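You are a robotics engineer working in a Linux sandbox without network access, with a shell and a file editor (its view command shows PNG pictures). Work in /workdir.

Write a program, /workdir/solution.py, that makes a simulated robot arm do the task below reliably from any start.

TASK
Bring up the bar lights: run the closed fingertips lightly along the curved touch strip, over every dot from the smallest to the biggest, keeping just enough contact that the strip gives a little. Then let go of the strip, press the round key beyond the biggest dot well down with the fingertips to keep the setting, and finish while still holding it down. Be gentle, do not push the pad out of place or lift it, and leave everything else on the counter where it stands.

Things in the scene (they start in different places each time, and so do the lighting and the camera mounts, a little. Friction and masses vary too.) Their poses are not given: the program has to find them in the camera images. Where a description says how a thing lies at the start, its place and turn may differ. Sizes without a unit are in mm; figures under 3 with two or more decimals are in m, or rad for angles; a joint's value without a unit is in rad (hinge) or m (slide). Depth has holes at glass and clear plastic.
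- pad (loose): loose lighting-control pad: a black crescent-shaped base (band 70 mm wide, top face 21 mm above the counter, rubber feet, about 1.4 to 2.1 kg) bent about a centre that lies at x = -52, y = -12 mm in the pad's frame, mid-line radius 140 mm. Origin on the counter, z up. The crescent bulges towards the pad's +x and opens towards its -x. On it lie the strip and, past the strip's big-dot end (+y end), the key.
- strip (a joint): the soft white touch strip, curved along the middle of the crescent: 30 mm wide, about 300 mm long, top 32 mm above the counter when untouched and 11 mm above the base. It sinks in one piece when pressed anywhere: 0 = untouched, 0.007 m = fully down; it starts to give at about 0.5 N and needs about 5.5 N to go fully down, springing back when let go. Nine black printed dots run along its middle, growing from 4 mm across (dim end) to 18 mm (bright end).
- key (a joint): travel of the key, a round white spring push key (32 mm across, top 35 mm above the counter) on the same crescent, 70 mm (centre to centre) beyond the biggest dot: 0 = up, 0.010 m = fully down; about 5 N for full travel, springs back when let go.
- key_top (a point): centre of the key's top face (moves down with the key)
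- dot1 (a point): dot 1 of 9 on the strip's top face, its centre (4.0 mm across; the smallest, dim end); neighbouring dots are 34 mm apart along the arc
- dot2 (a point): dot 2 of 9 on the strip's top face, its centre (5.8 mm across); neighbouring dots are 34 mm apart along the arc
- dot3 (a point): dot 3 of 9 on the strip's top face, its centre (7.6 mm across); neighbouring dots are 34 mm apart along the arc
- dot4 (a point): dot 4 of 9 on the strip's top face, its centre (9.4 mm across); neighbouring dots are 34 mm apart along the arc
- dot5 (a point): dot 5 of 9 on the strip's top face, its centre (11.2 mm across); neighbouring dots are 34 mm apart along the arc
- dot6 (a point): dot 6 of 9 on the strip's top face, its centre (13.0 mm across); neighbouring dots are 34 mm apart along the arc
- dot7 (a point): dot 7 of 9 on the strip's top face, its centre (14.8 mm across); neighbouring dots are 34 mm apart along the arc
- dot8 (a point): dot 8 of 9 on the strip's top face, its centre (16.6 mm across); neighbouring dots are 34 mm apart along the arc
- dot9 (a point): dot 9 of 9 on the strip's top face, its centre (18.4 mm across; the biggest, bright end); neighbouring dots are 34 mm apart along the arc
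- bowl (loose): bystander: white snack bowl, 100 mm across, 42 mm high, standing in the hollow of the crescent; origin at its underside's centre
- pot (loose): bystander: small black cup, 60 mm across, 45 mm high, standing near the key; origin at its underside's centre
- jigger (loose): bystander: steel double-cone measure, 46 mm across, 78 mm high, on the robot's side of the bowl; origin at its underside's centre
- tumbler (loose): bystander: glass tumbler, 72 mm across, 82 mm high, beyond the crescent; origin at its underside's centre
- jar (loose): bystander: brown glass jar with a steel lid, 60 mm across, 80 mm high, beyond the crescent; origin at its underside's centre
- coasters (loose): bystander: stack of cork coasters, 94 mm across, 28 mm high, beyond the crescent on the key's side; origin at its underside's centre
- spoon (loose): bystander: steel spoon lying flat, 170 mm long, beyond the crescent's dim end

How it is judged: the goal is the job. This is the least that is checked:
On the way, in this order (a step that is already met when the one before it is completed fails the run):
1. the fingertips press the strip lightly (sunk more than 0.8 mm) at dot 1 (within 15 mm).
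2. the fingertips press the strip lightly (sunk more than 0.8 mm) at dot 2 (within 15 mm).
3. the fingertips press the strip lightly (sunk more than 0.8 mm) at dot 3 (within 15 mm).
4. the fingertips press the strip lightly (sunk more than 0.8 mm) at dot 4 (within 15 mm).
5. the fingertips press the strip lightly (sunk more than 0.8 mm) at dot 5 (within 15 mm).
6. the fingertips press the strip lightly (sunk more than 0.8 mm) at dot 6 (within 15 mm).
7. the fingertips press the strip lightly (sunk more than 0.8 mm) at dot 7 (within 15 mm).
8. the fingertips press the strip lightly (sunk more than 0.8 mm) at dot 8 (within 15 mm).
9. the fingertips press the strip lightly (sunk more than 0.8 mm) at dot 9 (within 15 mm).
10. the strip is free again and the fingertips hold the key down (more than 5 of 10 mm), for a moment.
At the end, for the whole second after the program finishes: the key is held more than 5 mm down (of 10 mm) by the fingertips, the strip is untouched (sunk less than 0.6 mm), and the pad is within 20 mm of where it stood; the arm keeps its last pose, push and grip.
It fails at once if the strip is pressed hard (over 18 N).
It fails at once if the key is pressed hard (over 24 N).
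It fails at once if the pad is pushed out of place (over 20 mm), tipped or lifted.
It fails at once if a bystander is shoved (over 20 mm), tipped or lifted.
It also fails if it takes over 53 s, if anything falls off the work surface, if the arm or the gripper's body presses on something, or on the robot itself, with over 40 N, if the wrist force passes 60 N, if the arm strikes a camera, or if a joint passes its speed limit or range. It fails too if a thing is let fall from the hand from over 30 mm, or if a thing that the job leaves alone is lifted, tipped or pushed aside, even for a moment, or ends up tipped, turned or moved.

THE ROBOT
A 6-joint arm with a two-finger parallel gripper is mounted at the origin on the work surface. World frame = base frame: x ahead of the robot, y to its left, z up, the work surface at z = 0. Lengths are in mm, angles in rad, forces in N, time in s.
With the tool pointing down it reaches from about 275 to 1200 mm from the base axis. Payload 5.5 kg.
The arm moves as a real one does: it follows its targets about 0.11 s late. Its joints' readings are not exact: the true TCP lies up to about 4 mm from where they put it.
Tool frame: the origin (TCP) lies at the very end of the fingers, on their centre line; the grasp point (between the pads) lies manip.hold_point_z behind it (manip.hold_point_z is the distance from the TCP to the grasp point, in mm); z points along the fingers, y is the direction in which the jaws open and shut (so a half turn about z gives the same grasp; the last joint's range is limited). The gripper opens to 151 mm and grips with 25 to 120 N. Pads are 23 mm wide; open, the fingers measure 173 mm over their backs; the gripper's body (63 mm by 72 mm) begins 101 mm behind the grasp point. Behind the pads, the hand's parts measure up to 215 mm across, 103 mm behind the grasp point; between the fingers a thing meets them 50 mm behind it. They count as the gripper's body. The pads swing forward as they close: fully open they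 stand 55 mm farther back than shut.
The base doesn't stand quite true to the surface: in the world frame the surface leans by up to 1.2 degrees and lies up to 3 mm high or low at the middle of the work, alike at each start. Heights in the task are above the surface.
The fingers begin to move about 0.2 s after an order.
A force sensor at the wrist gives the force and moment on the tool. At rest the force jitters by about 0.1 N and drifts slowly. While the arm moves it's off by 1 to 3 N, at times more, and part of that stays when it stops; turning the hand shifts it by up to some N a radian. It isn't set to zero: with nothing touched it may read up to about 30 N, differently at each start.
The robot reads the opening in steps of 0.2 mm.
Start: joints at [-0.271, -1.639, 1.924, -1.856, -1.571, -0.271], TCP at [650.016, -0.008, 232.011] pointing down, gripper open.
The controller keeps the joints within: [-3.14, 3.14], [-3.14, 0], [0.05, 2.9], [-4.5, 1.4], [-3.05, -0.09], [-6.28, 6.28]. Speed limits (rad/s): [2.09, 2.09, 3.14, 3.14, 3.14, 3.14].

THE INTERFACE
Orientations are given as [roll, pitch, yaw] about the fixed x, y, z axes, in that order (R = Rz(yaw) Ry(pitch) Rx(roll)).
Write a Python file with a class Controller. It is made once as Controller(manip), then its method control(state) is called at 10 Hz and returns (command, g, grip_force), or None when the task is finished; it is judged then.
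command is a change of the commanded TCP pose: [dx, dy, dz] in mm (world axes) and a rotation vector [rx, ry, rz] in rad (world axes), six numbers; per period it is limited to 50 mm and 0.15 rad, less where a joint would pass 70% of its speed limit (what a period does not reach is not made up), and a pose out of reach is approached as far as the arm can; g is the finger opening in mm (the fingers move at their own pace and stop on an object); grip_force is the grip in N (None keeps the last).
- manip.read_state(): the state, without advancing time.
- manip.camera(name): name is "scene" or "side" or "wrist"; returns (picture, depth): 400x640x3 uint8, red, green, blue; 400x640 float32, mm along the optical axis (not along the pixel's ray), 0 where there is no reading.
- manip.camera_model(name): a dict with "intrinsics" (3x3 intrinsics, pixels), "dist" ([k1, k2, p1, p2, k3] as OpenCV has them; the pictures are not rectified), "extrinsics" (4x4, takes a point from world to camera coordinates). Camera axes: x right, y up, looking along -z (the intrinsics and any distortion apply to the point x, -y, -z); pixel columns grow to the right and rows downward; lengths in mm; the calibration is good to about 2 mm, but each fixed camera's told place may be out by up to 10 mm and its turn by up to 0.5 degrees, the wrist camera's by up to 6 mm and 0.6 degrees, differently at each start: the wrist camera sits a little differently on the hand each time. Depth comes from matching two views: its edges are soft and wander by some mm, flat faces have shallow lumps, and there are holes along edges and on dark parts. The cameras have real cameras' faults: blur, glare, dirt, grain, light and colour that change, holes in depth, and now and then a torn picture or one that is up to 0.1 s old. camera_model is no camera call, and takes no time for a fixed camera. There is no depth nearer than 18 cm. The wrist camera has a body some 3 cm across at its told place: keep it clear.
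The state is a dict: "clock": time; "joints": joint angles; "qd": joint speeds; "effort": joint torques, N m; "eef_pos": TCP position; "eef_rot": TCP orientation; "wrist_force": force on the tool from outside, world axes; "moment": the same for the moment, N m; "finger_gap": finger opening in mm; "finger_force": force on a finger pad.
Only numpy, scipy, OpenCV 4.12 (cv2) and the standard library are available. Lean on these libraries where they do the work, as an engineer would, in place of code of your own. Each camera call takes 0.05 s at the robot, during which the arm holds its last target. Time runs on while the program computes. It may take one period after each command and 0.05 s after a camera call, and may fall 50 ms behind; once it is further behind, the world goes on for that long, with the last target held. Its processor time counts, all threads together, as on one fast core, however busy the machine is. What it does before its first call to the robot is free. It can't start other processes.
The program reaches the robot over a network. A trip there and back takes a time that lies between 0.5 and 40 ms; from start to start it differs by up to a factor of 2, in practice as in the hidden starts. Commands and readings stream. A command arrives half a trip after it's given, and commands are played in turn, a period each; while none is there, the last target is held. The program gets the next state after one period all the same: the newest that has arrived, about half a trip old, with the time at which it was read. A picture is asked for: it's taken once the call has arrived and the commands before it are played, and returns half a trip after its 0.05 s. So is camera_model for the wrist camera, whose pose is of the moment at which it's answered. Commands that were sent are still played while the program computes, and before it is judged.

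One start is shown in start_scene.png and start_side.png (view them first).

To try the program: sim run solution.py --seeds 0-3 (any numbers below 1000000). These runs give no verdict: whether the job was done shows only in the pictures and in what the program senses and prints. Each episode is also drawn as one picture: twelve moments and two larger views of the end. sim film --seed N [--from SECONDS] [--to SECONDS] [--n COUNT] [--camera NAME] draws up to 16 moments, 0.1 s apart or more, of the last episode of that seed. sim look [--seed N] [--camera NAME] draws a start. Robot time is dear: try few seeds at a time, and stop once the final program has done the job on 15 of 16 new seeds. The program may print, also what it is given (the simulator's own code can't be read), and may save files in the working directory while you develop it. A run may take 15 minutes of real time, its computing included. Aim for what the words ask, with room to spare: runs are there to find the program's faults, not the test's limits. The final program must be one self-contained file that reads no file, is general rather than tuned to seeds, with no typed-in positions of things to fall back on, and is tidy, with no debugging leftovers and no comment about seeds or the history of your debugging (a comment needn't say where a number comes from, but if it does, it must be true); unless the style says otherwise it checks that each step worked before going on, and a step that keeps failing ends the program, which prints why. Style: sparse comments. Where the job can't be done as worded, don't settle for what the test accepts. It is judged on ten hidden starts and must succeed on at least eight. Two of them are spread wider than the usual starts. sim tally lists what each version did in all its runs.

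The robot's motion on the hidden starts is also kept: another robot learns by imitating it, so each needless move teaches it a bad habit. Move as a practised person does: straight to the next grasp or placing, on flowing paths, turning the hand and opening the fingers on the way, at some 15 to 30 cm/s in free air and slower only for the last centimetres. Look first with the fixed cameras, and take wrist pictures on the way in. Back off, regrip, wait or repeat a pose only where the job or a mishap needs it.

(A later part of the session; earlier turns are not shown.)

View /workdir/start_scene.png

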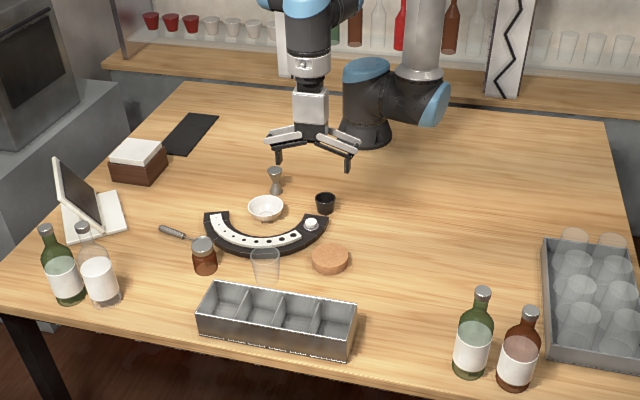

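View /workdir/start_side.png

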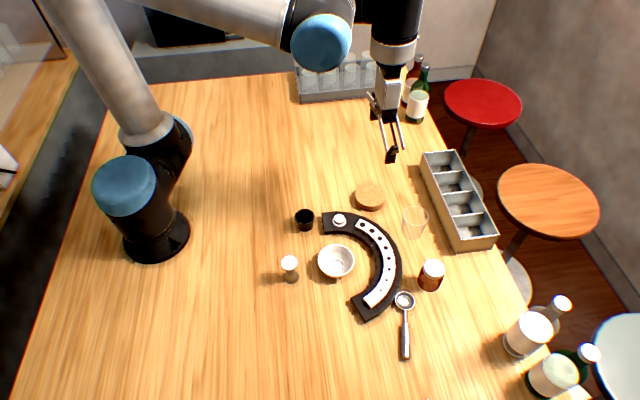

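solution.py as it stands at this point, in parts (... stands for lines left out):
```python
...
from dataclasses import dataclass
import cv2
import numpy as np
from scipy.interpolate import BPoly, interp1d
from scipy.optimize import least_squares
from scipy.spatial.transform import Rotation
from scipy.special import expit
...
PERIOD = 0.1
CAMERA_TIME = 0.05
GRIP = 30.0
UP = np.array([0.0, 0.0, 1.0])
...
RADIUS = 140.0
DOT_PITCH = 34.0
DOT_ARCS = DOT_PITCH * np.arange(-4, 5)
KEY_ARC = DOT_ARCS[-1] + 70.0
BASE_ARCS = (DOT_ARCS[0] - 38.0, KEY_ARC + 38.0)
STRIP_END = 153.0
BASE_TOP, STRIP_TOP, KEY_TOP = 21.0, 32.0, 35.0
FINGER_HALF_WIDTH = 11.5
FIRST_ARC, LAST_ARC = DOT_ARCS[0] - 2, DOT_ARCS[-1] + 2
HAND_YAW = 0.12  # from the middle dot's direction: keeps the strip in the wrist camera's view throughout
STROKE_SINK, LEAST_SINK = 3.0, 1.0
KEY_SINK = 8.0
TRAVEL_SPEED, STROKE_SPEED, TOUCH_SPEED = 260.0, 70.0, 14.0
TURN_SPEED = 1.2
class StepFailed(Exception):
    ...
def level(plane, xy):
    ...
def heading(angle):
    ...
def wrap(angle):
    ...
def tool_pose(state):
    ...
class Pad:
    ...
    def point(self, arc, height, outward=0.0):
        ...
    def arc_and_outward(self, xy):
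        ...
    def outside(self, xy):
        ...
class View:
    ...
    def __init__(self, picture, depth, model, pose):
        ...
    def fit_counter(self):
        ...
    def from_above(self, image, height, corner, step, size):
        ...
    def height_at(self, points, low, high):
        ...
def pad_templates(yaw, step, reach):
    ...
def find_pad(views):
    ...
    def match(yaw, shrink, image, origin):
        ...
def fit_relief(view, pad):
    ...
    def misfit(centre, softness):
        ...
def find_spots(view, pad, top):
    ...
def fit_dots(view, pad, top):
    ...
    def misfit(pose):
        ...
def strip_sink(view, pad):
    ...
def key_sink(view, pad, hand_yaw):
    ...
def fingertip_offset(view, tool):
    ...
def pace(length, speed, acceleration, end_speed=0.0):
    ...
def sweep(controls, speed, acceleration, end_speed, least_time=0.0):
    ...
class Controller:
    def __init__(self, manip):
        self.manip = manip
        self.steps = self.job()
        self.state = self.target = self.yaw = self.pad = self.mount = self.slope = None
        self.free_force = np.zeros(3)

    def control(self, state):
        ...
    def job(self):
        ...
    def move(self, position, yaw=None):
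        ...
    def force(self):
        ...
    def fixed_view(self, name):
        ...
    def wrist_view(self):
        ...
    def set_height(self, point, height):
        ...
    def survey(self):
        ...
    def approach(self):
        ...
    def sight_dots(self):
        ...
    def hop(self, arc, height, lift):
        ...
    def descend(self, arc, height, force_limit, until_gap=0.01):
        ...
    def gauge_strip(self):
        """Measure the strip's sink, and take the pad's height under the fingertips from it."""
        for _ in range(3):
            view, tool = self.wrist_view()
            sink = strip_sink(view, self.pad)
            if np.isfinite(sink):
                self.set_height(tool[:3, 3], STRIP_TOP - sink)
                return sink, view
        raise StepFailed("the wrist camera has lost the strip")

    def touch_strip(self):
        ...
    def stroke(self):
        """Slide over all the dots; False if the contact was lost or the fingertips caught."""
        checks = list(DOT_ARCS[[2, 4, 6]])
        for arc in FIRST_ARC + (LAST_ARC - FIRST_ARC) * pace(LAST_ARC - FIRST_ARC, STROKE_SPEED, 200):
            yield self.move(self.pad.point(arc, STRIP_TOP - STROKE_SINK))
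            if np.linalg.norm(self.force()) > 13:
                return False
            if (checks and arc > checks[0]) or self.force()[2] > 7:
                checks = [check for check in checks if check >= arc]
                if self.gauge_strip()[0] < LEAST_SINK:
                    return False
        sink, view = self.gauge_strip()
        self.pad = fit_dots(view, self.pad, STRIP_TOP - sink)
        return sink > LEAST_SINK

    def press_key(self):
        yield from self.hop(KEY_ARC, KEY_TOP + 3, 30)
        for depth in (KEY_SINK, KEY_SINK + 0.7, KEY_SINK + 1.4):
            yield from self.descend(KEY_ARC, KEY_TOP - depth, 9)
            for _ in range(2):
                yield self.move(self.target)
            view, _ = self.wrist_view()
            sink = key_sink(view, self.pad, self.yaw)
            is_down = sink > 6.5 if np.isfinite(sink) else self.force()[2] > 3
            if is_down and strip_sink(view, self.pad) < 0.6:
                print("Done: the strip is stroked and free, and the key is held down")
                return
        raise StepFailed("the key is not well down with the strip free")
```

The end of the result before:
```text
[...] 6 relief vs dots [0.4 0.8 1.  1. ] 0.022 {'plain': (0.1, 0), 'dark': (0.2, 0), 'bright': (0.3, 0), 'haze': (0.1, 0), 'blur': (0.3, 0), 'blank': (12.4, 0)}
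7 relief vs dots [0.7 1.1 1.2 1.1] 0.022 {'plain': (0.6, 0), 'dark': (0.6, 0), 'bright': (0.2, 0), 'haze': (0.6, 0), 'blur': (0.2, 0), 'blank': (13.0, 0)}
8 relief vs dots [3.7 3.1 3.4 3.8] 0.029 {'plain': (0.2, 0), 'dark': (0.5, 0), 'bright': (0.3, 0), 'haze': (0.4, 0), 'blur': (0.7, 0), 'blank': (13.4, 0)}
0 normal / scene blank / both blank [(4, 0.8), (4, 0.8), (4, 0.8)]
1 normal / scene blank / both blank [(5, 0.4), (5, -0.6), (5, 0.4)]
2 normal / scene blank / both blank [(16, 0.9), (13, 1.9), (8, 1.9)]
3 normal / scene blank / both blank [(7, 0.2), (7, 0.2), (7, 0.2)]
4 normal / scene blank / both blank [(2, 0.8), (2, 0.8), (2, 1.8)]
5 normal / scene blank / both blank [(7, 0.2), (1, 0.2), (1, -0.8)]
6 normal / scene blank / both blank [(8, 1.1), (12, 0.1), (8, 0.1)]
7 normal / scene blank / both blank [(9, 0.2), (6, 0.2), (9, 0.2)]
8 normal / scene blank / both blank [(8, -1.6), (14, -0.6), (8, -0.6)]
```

```bash
cd /workdir; python3 - <<'E'
s=open('solution.py').read()
def rep(a,b):
    global s
    assert s.count(a)==1,a
    s=s.replace(a,b)
rep("        self.free_force = np.zeros(3)\n","        self.free_force = np.zeros(3)\n        self.sinks = []\n")
rep("                return sink, view\n","                self.sinks.append(sink)\n                return sink, view\n")
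rep("        checks = list(DOT_ARCS[[2, 4, 6]])\n","        checks, self.sinks = list(DOT_ARCS[[2, 4, 6]]), []\n")
rep('print("Done: the strip is stroked and free, and the key is held down")','print(f"Done: stroked {min(self.sinks):.1f} to {max(self.sinks):.1f} mm deep, key {sink:.1f} mm down")')
open('solution.py','w').write(s)
E
cat solution.py; sim run solution.py --seeds 100-115 | sed 's/(forces smoothed.*limit)//' | grep -v printed:
```

```text
"""Stroke the lighting pad's strip from dim to bright, then hold its key down. Units: mm, rad, N, s."""
from dataclasses import dataclass

import cv2
import numpy as np
from scipy.interpolate import BPoly, interp1d
from scipy.optimize import least_squares
from scipy.spatial.transform import Rotation
from scipy.special import expit

cv2.setNumThreads(1)

PERIOD = 0.1
CAMERA_TIME = 0.05
GRIP = 30.0
UP = np.array([0.0, 0.0, 1.0])

# Places on the pad are arc lengths along its mid-line, counted from the middle dot.
RADIUS = 140.0
DOT_PITCH = 34.0
DOT_ARCS = DOT_PITCH * np.arange(-4, 5)
KEY_ARC = DOT_ARCS[-1] + 70.0
BASE_ARCS = (DOT_ARCS[0] - 38.0, KEY_ARC + 38.0)
STRIP_END = 153.0
BASE_TOP, STRIP_TOP, KEY_TOP = 21.0, 32.0, 35.0
FINGER_HALF_WIDTH = 11.5

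FIRST_ARC, LAST_ARC = DOT_ARCS[0] - 2, DOT_ARCS[-1] + 2
HAND_YAW = 0.12  # from the middle dot's direction: keeps the strip in the wrist camera's view throughout
STROKE_SINK, LEAST_SINK = 3.0, 1.0
KEY_SINK = 8.0
TRAVEL_SPEED, STROKE_SPEED, TOUCH_SPEED = 260.0, 70.0, 14.0
TURN_SPEED = 1.2


class StepFailed(Exception):
    pass


def level(plane, xy):
    return xy @ plane[:2] + plane[2]


def heading(angle):
    return np.stack([np.cos(angle), np.sin(angle)], axis=-1)


def wrap(angle):
    return (angle + np.pi) % (2 * np.pi) - np.pi


def tool_pose(state):
    pose = np.eye(4)
    pose[:3, :3] = Rotation.from_euler("xyz", state["eef_rot"]).as_matrix()
    pose[:3, 3] = state["eef_pos"]
    return pose


@dataclass
class Pad:
    centre: np.ndarray
    yaw: float
    counter: np.ndarray = None

    def point(self, arc, height, outward=0.0):
        xy = self.centre + (RADIUS + outward) * heading(self.yaw + arc / RADIUS)
        return np.concatenate([xy, (level(self.counter, xy) + height)[..., None]], axis=-1)

    def arc_and_outward(self, xy):
        x, y = np.moveaxis(xy - self.centre, -1, 0)
        return RADIUS * wrap(np.arctan2(y, x) - self.yaw), np.hypot(x, y) - RADIUS

    def outside(self, xy):
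        """Signed distances from the base's outline, and from that of the strip and key."""
        arc, outward = self.arc_and_outward(xy)
        base = np.maximum.reduce([np.abs(outward) - 35, BASE_ARCS[0] - arc, arc - BASE_ARCS[1]])
        strip = np.maximum(np.abs(outward) - 15, np.abs(arc) - STRIP_END)
        return base, np.minimum(strip, np.hypot(arc - KEY_ARC, outward) - 16)


class View:
    """A rectified picture with its world points and their heights over the counter."""

    def __init__(self, picture, depth, model, pose):
        lens, dist = np.asarray(model["intrinsics"], float), np.asarray(model["dist"], float)
        maps = cv2.initUndistortRectifyMap(lens, dist, None, lens, depth.shape[::-1], cv2.CV_32FC1)
        self.grey = cv2.remap(cv2.cvtColor(picture, cv2.COLOR_RGB2GRAY), *maps, cv2.INTER_LINEAR)
        depth = cv2.remap(depth, *maps, cv2.INTER_NEAREST)
        depth[depth <= 0] = np.nan
        self.eye = pose[:3, 3]
        pixel_to_ray = pose[:3, :3] @ np.diag([1, -1, -1]) @ np.linalg.inv(lens)
        self.ray_to_pixel = np.linalg.inv(pixel_to_ray)
        v, u = np.indices(depth.shape, np.float32, sparse=True)
        rows = np.c_[pixel_to_ray, self.eye].astype(np.float32)
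        self.points = cv2.merge([(a * u + b * v + c) * depth + d for a, b, c, d in rows])
        self.counter = self.fit_counter()
        self.height = self.points @ np.float32([*-self.counter[:2], 1]) - np.float32(self.counter[2])

    def fit_counter(self):
        points = self.points[::5, ::5].reshape(-1, 3).astype(float)
        points = points[np.abs(points[:, 2]) < 45]
        if len(points) < 300:
            return np.full(3, np.nan)
        design, z = np.c_[points[:, :2], np.ones(len(points))], points[:, 2]
        plane = np.array([0, 0, np.percentile(z, 30, method="nearest")])
        for band in (14, 10, 7, 5, 5):
            flat = np.abs(design @ plane - z) < band
            plane = np.linalg.lstsq(design[flat], z[flat], rcond=None)[0]
        return plane

    def from_above(self, image, height, corner, step, size):
        """Resample onto a grid (columns along x, rows along y) at a height over the counter."""
        slope_x, slope_y, _ = self.counter
        origin = np.r_[corner, level(self.counter, corner) + height] - self.eye
        warp = self.ray_to_pixel @ np.c_[[step, 0, step * slope_x], [0, step, step * slope_y], origin]
        return cv2.warpPerspective(image.astype(np.float32), warp, size, borderValue=np.nan,
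                                   flags=cv2.INTER_LINEAR | cv2.WARP_INVERSE_MAP)

    def height_at(self, points, low, high):
        """Median of the heights seen towards these points that lie between low and high."""
        pixels = (points - self.eye) @ self.ray_to_pixel.T
        pixels = (pixels[None, :, :2] / pixels[None, :, 2:]).astype(np.float32)
        seen = cv2.remap(self.height, pixels, None, cv2.INTER_NEAREST, borderValue=np.nan)
        seen = seen[(seen > low) & (seen < high)]
        return float(np.median(seen)) if len(seen) >= 20 else np.nan


def pad_templates(yaw, step, reach):
    """The relief and the shading of a pad seen from above, as zero-mean patterns of unit weight."""
    span = step * np.arange(-reach, reach + 1)
    off_base, off_white = Pad(np.zeros(2), yaw).outside(np.dstack(np.meshgrid(span, span)))
    base, white = off_base < 0, off_white < 0
    pairs = (base, ~base & (off_base < 22)), (white, base & ~white)
    return [np.float32(plus / plus.sum() - minus / minus.sum()) for plus, minus in pairs]


def find_pad(views):
    """Search the whole reach of the arm for the crescent; None if nothing looks like it."""
    corner, step, size, reach = np.array([-100.0, -1000.0]), 6.0, (256, 336), 33
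    layers = []
    for view in views:
        height = view.from_above(view.height, BASE_TOP, corner, step, size)
        shade = np.log(view.from_above(view.grey, STRIP_TOP - 4, corner, step, size) + 20)
        shade -= np.nanmedian(shade[np.abs(height) < 8]) - 0.4
        relief = np.clip(height / BASE_TOP, 0, 1) - 0.5
        layer = np.dstack([relief, np.clip(shade, -0.5, 0.5)])
        layers.append(np.nan_to_num(layer) * (height < 50)[..., None])
    features = np.mean(layers, axis=0, dtype=np.float32)

    def match(yaw, shrink, image, origin):
        template = np.dstack(pad_templates(yaw, step * shrink, reach // shrink))
        _, score, _, place = cv2.minMaxLoc(cv2.matchTemplate(image, template, cv2.TM_CCORR))
        return score, yaw, origin + shrink * (np.array(place) + reach // shrink)

    halved = cv2.pyrDown(features)
    _, yaw, cell = max(match(yaw, 2, halved, 0) for yaw in np.radians(np.arange(-180, 180, 8)))
    low, high = np.maximum(cell - reach - 6, 0), cell + reach + 7
    window = features[low[1]:high[1], low[0]:high[0]]
    score, yaw, cell = max(match(yaw + turn, 1, window, low) for turn in np.radians(np.arange(-10, 11)))
    return Pad(corner + step * cell, wrap(yaw)) if score > 0.45 else None


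def fit_relief(view, pad):
    """Centre the pad's stepped shape on the depth of a wrist view, keeping its turn; None if it does not fit."""
    xy, height = view.points[::4, ::4, :2], view.height[::4, ::4]
    near = (pad.outside(xy)[0] < 25) & (height < KEY_TOP + 3)
    xy, height = xy[near], height[near]
    on_strip = np.abs(height - STRIP_TOP) < 2
    if on_strip.sum() < 150:
        return None

    def misfit(centre, softness):
        off_base, off_white = Pad(centre, pad.yaw).outside(xy)
        return BASE_TOP * expit(-off_base / softness) + (STRIP_TOP - BASE_TOP) * expit(-off_white / softness) - height

    centre = pad.centre
    for softness in (4, 1):
        centre = least_squares(misfit, centre, args=(softness,), loss="soft_l1", f_scale=2, ftol=1e-4).x
    fits = np.mean(np.abs(misfit(centre, 1)[on_strip]) < 3) > 0.6
    return Pad(centre, pad.yaw, view.counter) if fits else None


def find_spots(view, pad, top):
    """Centres of the round dark spots at the strip's height."""
    step, size, window = 0.8, 420, np.ones((27, 27), np.uint8)
    corner = pad.centre - step * size / 2
    grey = cv2.GaussianBlur(np.nan_to_num(view.from_above(view.grey, top, corner, step, (size, size))), None, 0.8)
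    dark = grey < 0.6 * cv2.dilate(grey, window) + 0.4 * cv2.erode(grey, window)
    _, _, stats, centres = cv2.connectedComponentsWithStats(np.uint8(dark))
    w, h, area = stats[:, 2:].T
    is_round = (np.abs(w - h) <= 1 + 0.15 * w) & (area > 0.62 * w * h)
    return corner + step * centres[is_round & (step * w > 3) & (step * w < 23)]


def fit_dots(view, pad, top):
    """Sharpen the pad's pose on the printed dots; it stays as it is where glare hides them."""
    spots = find_spots(view, pad, top)
    spot, dot = np.nonzero(np.linalg.norm(spots[:, None] - pad.point(DOT_ARCS, top)[:, :2], axis=2) < 15)
    if len(set(dot)) < 4:
        return pad

    def misfit(pose):
        return (pose[:2] + RADIUS * heading(pose[2] + DOT_ARCS[dot] / RADIUS) - spots[spot]).ravel()

    fit = least_squares(misfit, [*pad.centre, pad.yaw], loss="soft_l1", f_scale=0.5, x_scale=[1, 1, 1 / RADIUS])
    fits = np.sum(np.linalg.norm(fit.fun.reshape(-1, 2), axis=1) < 1.5) >= 4
    return Pad(fit.x[:2], fit.x[2], pad.counter) if fits else pad


def strip_sink(view, pad):
    """How far the strip stands below its rest, measured against the base beside it; NaN if unseen."""
    pad = Pad(pad.centre, pad.yaw, view.counter)
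    arcs = np.arange(DOT_ARCS[0], DOT_ARCS[-1])
    strip = np.vstack([pad.point(arcs, STRIP_TOP - 2, outward) for outward in (-7, -3, 0, 3, 7)])
    base = np.vstack([pad.point(arcs, BASE_TOP, outward) for outward in (-28, -25, 25, 28)])
    gap = view.height_at(strip, BASE_TOP + 2, STRIP_TOP + 4) - view.height_at(base, BASE_TOP - 3, BASE_TOP + 3)
    return STRIP_TOP - BASE_TOP - gap


def key_sink(view, pad, hand_yaw):
    """How far the key is down, measured on its rim in front of the fingertips; NaN if unseen."""
    centre = Pad(pad.centre, pad.yaw, view.counter).point(KEY_ARC, KEY_TOP - KEY_SINK)
    ahead = np.pad(heading(hand_yaw + np.linspace(-0.3, 0.3, 20)), [(0, 0), (0, 1)])
    rim = np.vstack([centre + radius * ahead for radius in (13.5, 14, 14.5, 15)])
    return KEY_TOP - view.height_at(rim, BASE_TOP + 3, KEY_TOP + 2)


def fingertip_offset(view, tool):
    """Where the wrist camera sees the TCP of the shut fingers, in the tool frame; None if unseen."""
    u, v, w = view.ray_to_pixel @ (tool[:3, 3] + FINGER_HALF_WIDTH * tool[:3, 0] - view.eye)
    left, top = int(u / w) - 50, int(v / w) - 30
    x, y, z = np.moveaxis((view.points[top:top + 80, left:left + 100] - tool[:3, 3]) @ tool[:3, :3], -1, 0)
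    finger = (np.abs(x - FINGER_HALF_WIDTH) < 14) & (np.abs(y) < 24) & (z < 16)
    columns = np.flatnonzero((finger & (z > -18)).sum(axis=0) >= 4)
    if len(columns) < 25:
        return None
    end = np.median(finger[:, columns].argmax(axis=0))
    face = finger & (np.abs(np.arange(len(finger)) - end - 11) < 7)[:, None]
    if face.sum() < 150:
        return None
    face_x, middle_y = np.median(x[face]), np.percentile(y[face], [3, 97]).mean()
    # Depth edges are soft: the fingers end a little beyond the last reading on them.
    ray = np.linalg.solve(view.ray_to_pixel, [left + columns.mean(), top + end - 3, 1]) @ tool[:3, :3]
    eye = (view.eye - tool[:3, 3]) @ tool[:3, :3]
    return np.array([face_x - FINGER_HALF_WIDTH, middle_y, eye[2] + ray[2] * (face_x - eye[0]) / ray[0]])


def pace(length, speed, acceleration, end_speed=0.0):
    """The share of a path covered after each period, starting from rest."""
    s = np.linspace(0, length, 400)
    v = np.sqrt(np.minimum(2 * acceleration * s, end_speed ** 2 + 2 * acceleration * (length - s))).clip(max=speed)
    t = np.r_[0, np.cumsum(2 * np.diff(s) / (v[1:] + v[:-1]))]
    return np.interp(np.linspace(0, t[-1], int(np.ceil(t[-1] / PERIOD)) + 1)[1:], t, s / length)


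def sweep(controls, speed, acceleration, end_speed, least_time=0.0):
    """Points along a Bezier curve, one per period."""
    curve = BPoly(np.array(controls)[:, None], [0, 1])(np.linspace(0, 1, 200))
    s = np.r_[0, np.cumsum(np.linalg.norm(np.diff(curve, axis=0), axis=1))]
    speed = s[-1] / max(s[-1] / speed, least_time)
    return interp1d(s / s[-1], curve, axis=0)(pace(s[-1], speed, acceleration, end_speed))


class Controller:
    def __init__(self, manip):
        self.manip = manip
        self.steps = self.job()
        self.state = self.target = self.yaw = self.pad = self.mount = self.slope = None
        self.free_force = np.zeros(3)
        self.sinks = []

    def control(self, state):
        self.state = state
        try:
            return next(self.steps, None)
        except StepFailed as failure:
            print(f"Stopped: {failure}")
            return None

    def job(self):
        self.target, self.yaw = np.array(self.state["eef_pos"], float), self.state["eef_rot"][2]
        self.survey()
        yield from self.approach()
        yield from self.sight_dots()
        for attempt in range(3):
            if attempt:
                yield from self.hop(FIRST_ARC, STRIP_TOP + 20, 90)
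            yield from self.touch_strip()
            if (yield from self.stroke()):
                break
        else:
            raise StepFailed("the fingertips cannot keep a light contact along the strip")
        yield from self.press_key()

    def move(self, position, yaw=None):
        shift, turn = position - self.target, 0.0 if yaw is None else yaw - self.yaw
        self.target, self.yaw = self.target + shift, self.yaw + turn
        return np.r_[shift, 0, 0, turn], 0.0, GRIP

    def force(self):
        return self.state["wrist_force"] - self.free_force

    def fixed_view(self, name):
        model = self.manip.camera_model(name)
        return View(*self.manip.camera(name), model, np.linalg.inv(model["extrinsics"]))

    def wrist_view(self):
        """A wrist view, and the tool's pose at the moment it was taken."""
        picture, depth = self.manip.camera("wrist")
        before, self.state = self.state, self.manip.read_state()
        tool = tool_pose(self.state)
        share = CAMERA_TIME / max(self.state["clock"] - before["clock"], CAMERA_TIME)
        tool[:3, 3] += share * (before["eef_pos"] - self.state["eef_pos"])
        return View(picture, depth, self.wrist_model, tool @ self.mount), tool

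    def set_height(self, point, height):
        """Shift the counter's plane so that the point lies this high over it."""
        self.pad.counter = np.r_[self.slope, point[2] - height - self.slope @ point[:2]]

    def survey(self):
        self.wrist_model = self.manip.camera_model("wrist")
        self.mount = np.linalg.inv(self.wrist_model["extrinsics"] @ tool_pose(self.state))
        for _ in range(4):
            views = [self.fixed_view("scene"), self.fixed_view("side")]
            self.pad = find_pad(views)
            if self.pad:
                views.append(self.wrist_view()[0])
                self.pad.counter = np.nanmean([view.counter for view in views], axis=0)
                self.slope = self.pad.counter[:2]
                return
        raise StepFailed("the fixed cameras do not show the pad")

    def approach(self):
        above = self.pad.point(FIRST_ARC, STRIP_TOP + 60)
        start_yaw, turn = self.yaw, wrap(self.pad.yaw + HAND_YAW - self.yaw)
        least_time = max(1.2, 1.3 * abs(turn) / TURN_SPEED)
        path = sweep([self.target, above + 70 * UP, above], TRAVEL_SPEED, 600, 80, least_time)
        for point, phase in zip(path, np.linspace(0, np.pi, len(path) + 1)[1:]):
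            yield self.move(point, start_yaw + turn * (1 - np.cos(phase)) / 2)

    def sight_dots(self):
        """On the way down, locate the dots relative to the fingertips in one picture."""
        for drop in (8, 7):
            yield self.move(self.target - drop * UP)
        for drop in (4, 2, 0, 0, 0, 0, 0, 0):
            view, tool = self.wrist_view()
            offset = fingertip_offset(view, tool) if self.state["finger_gap"] < 1 else None
            pad = fit_relief(view, self.pad)
            if pad and offset is not None:
                pad = fit_dots(view, pad, STRIP_TOP)
                self.mount[:3, 3] -= offset
                error = tool[:3, :3] @ offset
                self.pad = Pad(pad.centre - error[:2], pad.yaw)
                self.set_height(pad.point(FIRST_ARC, 0) - error, 0)
                self.free_force = self.state["wrist_force"]
                return
            yield self.move(self.target - drop * UP)
        raise StepFailed("the wrist camera does not show the strip and the shut fingertips")

    def hop(self, arc, height, lift):
        above = self.pad.point(arc, height)
        for point in sweep([self.target, self.target + lift * UP, above + 0.7 * lift * UP, above], 180, 500, 35):
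            yield self.move(point)
        self.free_force = self.state["wrist_force"]

    def descend(self, arc, height, force_limit, until_gap=0.01):
        """Lower the fingertips towards a place on the pad, slowing as they near it, unless resisted."""
        goal = self.pad.point(arc, height)
        while (gap := self.target[2] - goal[2]) > until_gap and self.force()[2] < force_limit:
            drop = min(gap, PERIOD * min(90, TOUCH_SPEED + 2.5 * gap))
            aside = (goal - self.target)[:2] * min(1, 2 * drop / gap)
            yield self.move(self.target + np.r_[aside, -drop])

    def gauge_strip(self):
        """Measure the strip's sink, and take the pad's height under the fingertips from it."""
        for _ in range(3):
            view, tool = self.wrist_view()
            sink = strip_sink(view, self.pad)
            if np.isfinite(sink):
                self.set_height(tool[:3, 3], STRIP_TOP - sink)
                self.sinks.append(sink)
                return sink, view
        raise StepFailed("the wrist camera has lost the strip")

    def touch_strip(self):
        yield from self.descend(FIRST_ARC, STRIP_TOP - STROKE_SINK, 7, until_gap=14)
        # A late picture taken while descending shows the counter too low, so keep the higher reading.
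        ground = self.pad.point(FIRST_ARC, 0)
        ground[2] = np.fmax(ground[2], level(self.wrist_view()[0].counter, ground[:2]))
        self.set_height(ground, 0)
        self.free_force = self.state["wrist_force"]
        for force_limit in (3, 7, 7, 7):
            yield from self.descend(FIRST_ARC, STRIP_TOP - STROKE_SINK, force_limit)
            yield self.move(self.target)
            if self.gauge_strip()[0] > LEAST_SINK:
                return
        raise StepFailed("the strip does not give at the first dot")

    def stroke(self):
        """Slide over all the dots; False if the contact was lost or the fingertips caught."""
        checks, self.sinks = list(DOT_ARCS[[2, 4, 6]]), []
        for arc in FIRST_ARC + (LAST_ARC - FIRST_ARC) * pace(LAST_ARC - FIRST_ARC, STROKE_SPEED, 200):
            yield self.move(self.pad.point(arc, STRIP_TOP - STROKE_SINK))
            if np.linalg.norm(self.force()) > 13:
                return False
            if (checks and arc > checks[0]) or self.force()[2] > 7:
                checks = [check for check in checks if check >= arc]
                if self.gauge_strip()[0] < LEAST_SINK:
                    return False
        sink, view = self.gauge_strip()
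        self.pad = fit_dots(view, self.pad, STRIP_TOP - sink)
        return sink > LEAST_SINK

    def press_key(self):
        yield from self.hop(KEY_ARC, KEY_TOP + 3, 30)
        for depth in (KEY_SINK, KEY_SINK + 0.7, KEY_SINK + 1.4):
            yield from self.descend(KEY_ARC, KEY_TOP - depth, 9)
            for _ in range(2):
                yield self.move(self.target)
            view, _ = self.wrist_view()
            sink = key_sink(view, self.pad, self.yaw)
            is_down = sink > 6.5 if np.isfinite(sink) else self.force()[2] > 3
            if is_down and strip_sink(view, self.pad) < 0.6:
                print(f"Done: stroked {min(self.sinks):.1f} to {max(self.sinks):.1f} mm deep, key {sink:.1f} mm down")
                return
        raise StepFailed("the key is not well down with the strip free")
seed 100: ran (10.48 s, 0.07 s of it while the program computed)
  peaks : {'wrist_N': 4.62, 'joint_speed': 0.19}
    Done: stroked 2.8 to 3.3 mm deep, key 8.3 mm down
seed 101: ran (10.39 s, 0.07 s of it while the program computed)
  peaks : {'wrist_N': 5.29, 'joint_speed': 0.18}
    Done: stroked 2.7 to 3.0 mm deep, key 8.2 mm down
seed 102: ran (10.76 s, 0.07 s of it while the program computed)
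  peaks : {'wrist_N': 4.41, 'joint_speed': 0.12}
    Done: stroked 2.8 to 3.1 mm deep, key 8.1 mm down
seed 103: ran (10.61 s, 0.07 s of it while the program computed)
  peaks : {'wrist_N': 4.5, 'joint_speed': 0.21}
    Done: stroked 2.6 to 2.8 mm deep, key 8.0 mm down
seed 104: ran (10.48 s, 0.07 s of it while the program computed)
  peaks : {'wrist_N': 4.62, 'joint_speed': 0.15}
    Done: stroked 2.9 to 3.2 mm deep, key 8.3 mm down
seed 105: ran (10.37 s, 0.06 s of it while the program computed)
  peaks : {'wrist_N': 4.44, 'joint_speed': 0.1}
    Done: stroked 2.5 to 3.1 mm deep, key 8.3 mm down
seed 106: ran (10.46 s, 0.07 s of it while the program computed)
  peaks : {'wrist_N': 4.48, 'joint_speed': 0.16}
    Done: stroked 2.7 to 2.8 mm deep, key 8.2 mm down
seed 107: ran (10.42 s, 0.07 s of it while the program computed)
  peaks : {'wrist_N': 4.5, 'joint_speed': 0.16}
    Done: stroked 2.7 to 2.8 mm deep, key 8.1 mm down
seed 108: ran (11.06 s, 0.1 s of it while the program computed)
  peaks : {'wrist_N': 4.41, 'joint_speed': 0.24}
    Done: stroked 2.8 to 3.1 mm deep, key 8.1 mm down
seed 109: ran (10.44 s, 0.09 s of it while the program computed)
  peaks : {'wrist_N': 4.48, 'joint_speed': 0.09}
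    Done: stroked 2.6 to 3.0 mm deep, key 8.3 mm down
seed 110: ran (10.67 s, 0.14 s of it while the program computed)
  peaks : {'wrist_N': 4.67, 'joint_speed': 0.19}
    Done: stroked 2.8 to 2.9 mm deep, key 8.5 mm down
seed 111: ran (11.0 s, 0.07 s of it while the program computed)
  peaks : {'wrist_N': 4.56, 'joint_speed': 0.22}
    Done: stroked 2.6 to 2.9 mm deep, key 8.6 mm down
seed 112: ran (10.46 s, 0.05 s of it while the program computed)
  peaks : {'wrist_N': 4.65, 'joint_speed': 0.12}
    Done: stroked 2.8 to 3.1 mm deep, key 8.5 mm down
seed 113: ran (10.76 s, 0.06 s of it while the program computed)
  peaks : {'wrist_N': 4.5, 'joint_speed': 0.29}
    Done: stroked 2.7 to 3.1 mm deep, key 8.0 mm down
seed 114: ran (10.72 s, 0.07 s of it while the program computed)
  peaks : {'wrist_N': 4.42, 'joint_speed': 0.22}
    Done: stroked 2.4 to 2.8 mm deep, key 8.0 mm down
seed 115: ran (10.86 s, 0.12 s of it while the program computed)
  peaks : {'wrist_N': 4.61, 'joint_speed': 0.28}
    Done: stroked 2.7 to 2.9 mm deep, key 8.3 mm down
seed 100 drawn, picture: /workdir/pics/film_31_100.png
seed 101 drawn, picture: /workdir/pics/film_31_101.png
seed 102 drawn, picture: /workdir/pics/film_31_102.png
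seed 103 drawn, picture: /workdir/pics/film_31_103.png
seed 104 drawn, picture: /workdir/pics/film_31_104.png
seed 105 drawn, picture: /workdir/pics/film_31_105.png
seed 106 drawn, picture: /workdir/pics/film_31_106.png
seed 107 drawn, picture: /workdir/pics/film_31_107.png
seed 108 drawn, picture: /workdir/pics/film_31_108.png
seed 109 drawn, picture: /workdir/pics/film_31_109.png
seed 110 drawn, picture: /workdir/pics/film_31_110.png
seed 111 drawn, picture: /workdir/pics/film_31_111.png
seed 112 drawn, picture: /workdir/pics/film_31_112.png
seed 113 drawn, picture: /workdir/pics/film_31_113.png
seed 114 drawn, picture: /workdir/pics/film_31_114.png
seed 115 drawn, picture: /workdir/pics/film_31_115.png
16 run
```

```bash
cd /workdir; python3 -c "
import cv2,numpy as np
t=[]
for s in range(100,116):
    f=cv2.imread(f'pics/film_31_{s}.png');a=f[:225,:300];b=f[450:675,900:]
    c=lambda x:cv2.resize(x[65:175,60:230],(240,155),interpolation=2)
    t.append(np.vstack([np.hstack([c(a),c(b)]),cv2.resize(f[675:],(480,180),interpolation=3)]))
cv2.imwrite('m.png',np.vstack([np.hstack(t[i*4:i*4+4]) for i in range(4)]))"
cp $(sim film --seed 113 --from 2.8 --to 10 --n 16 --camera wrist | grep -o '/workdir.*png') f.png; sim tally
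```

View /workdir/m.png

View /workdir/f.png

```text
version 1, grab.py: 6 runs, on seeds 0-5; peak wrist force 0 N, highest fall 0 mm, largest shift of a thing to be left alone 0 mm
version 2, dev.py: 2 runs, on seeds 0-1; peak wrist force 6 N, highest fall 0 mm, largest shift of a thing to be left alone 0 mm
version 3, dev.py: 6 runs, on seeds 2-7; peak wrist force 4 N, highest fall 0 mm, largest shift of a thing to be left alone 0 mm
version 4, dev2.py: 1 runs, on seeds 8; peak wrist force 4 N, highest fall 0 mm, largest shift of a thing to be left alone 0 mm
version 5, solution.py as it stands: 16 runs, on seeds 100-115; peak wrist force 5 N, highest fall 0 mm, largest shift of a thing to be left alone 0 mm
```

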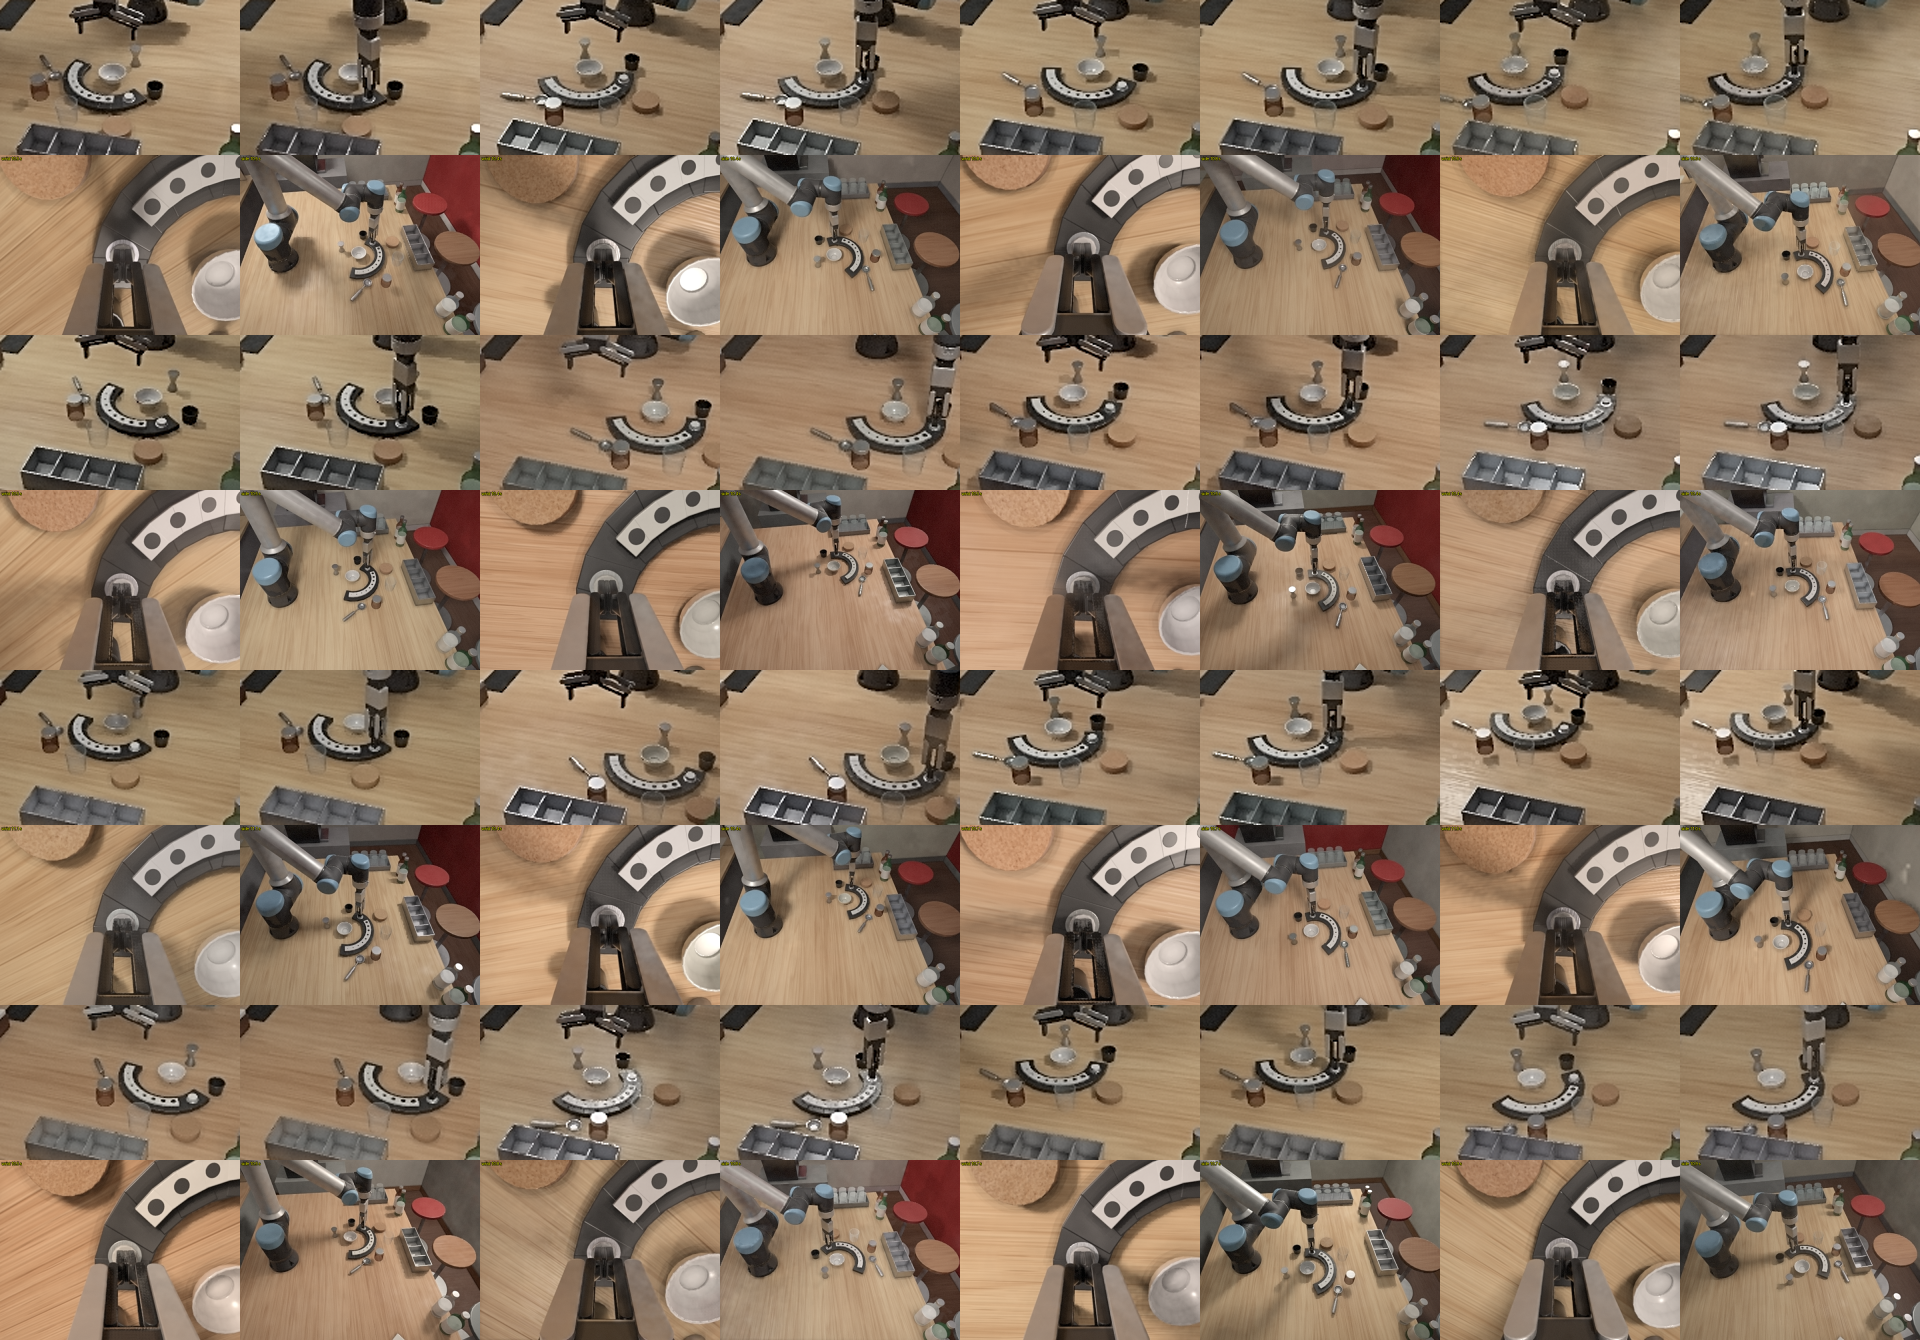

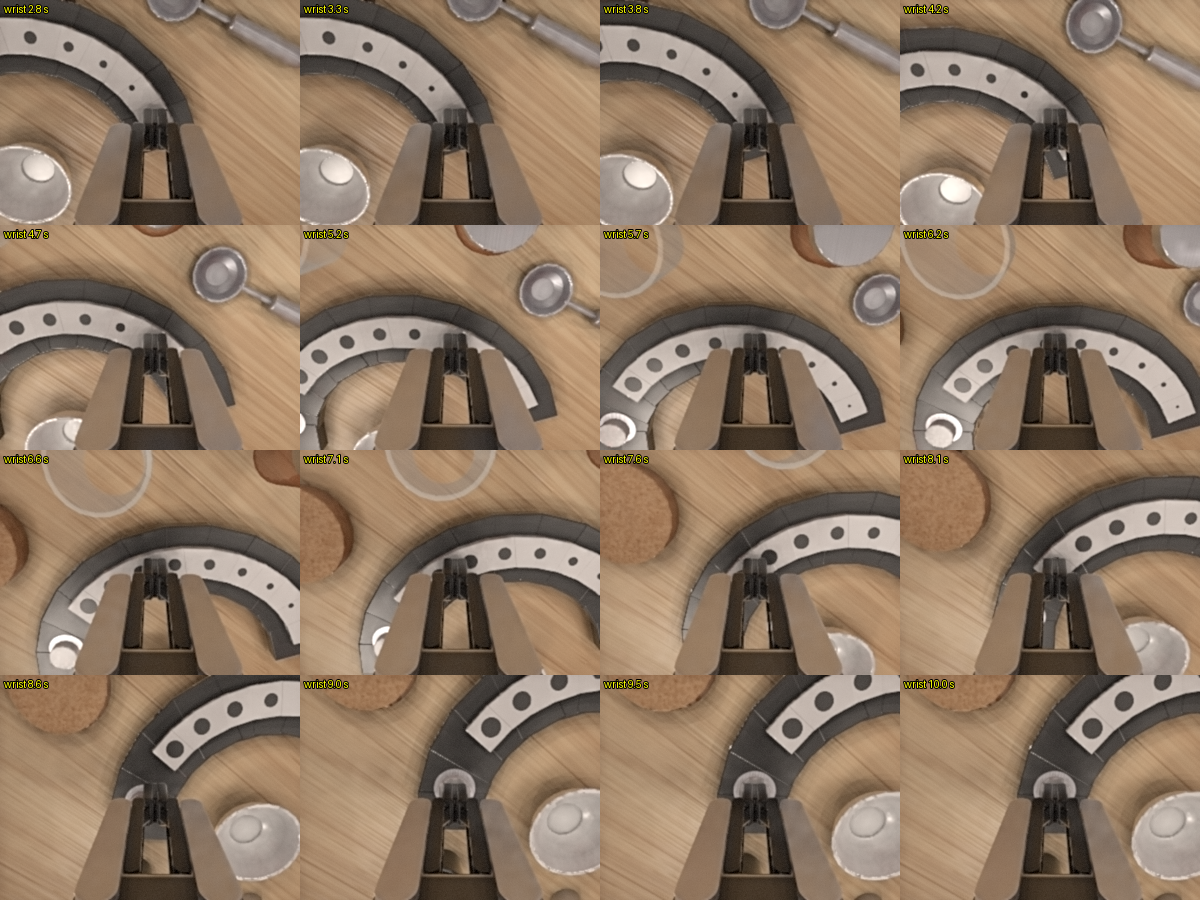

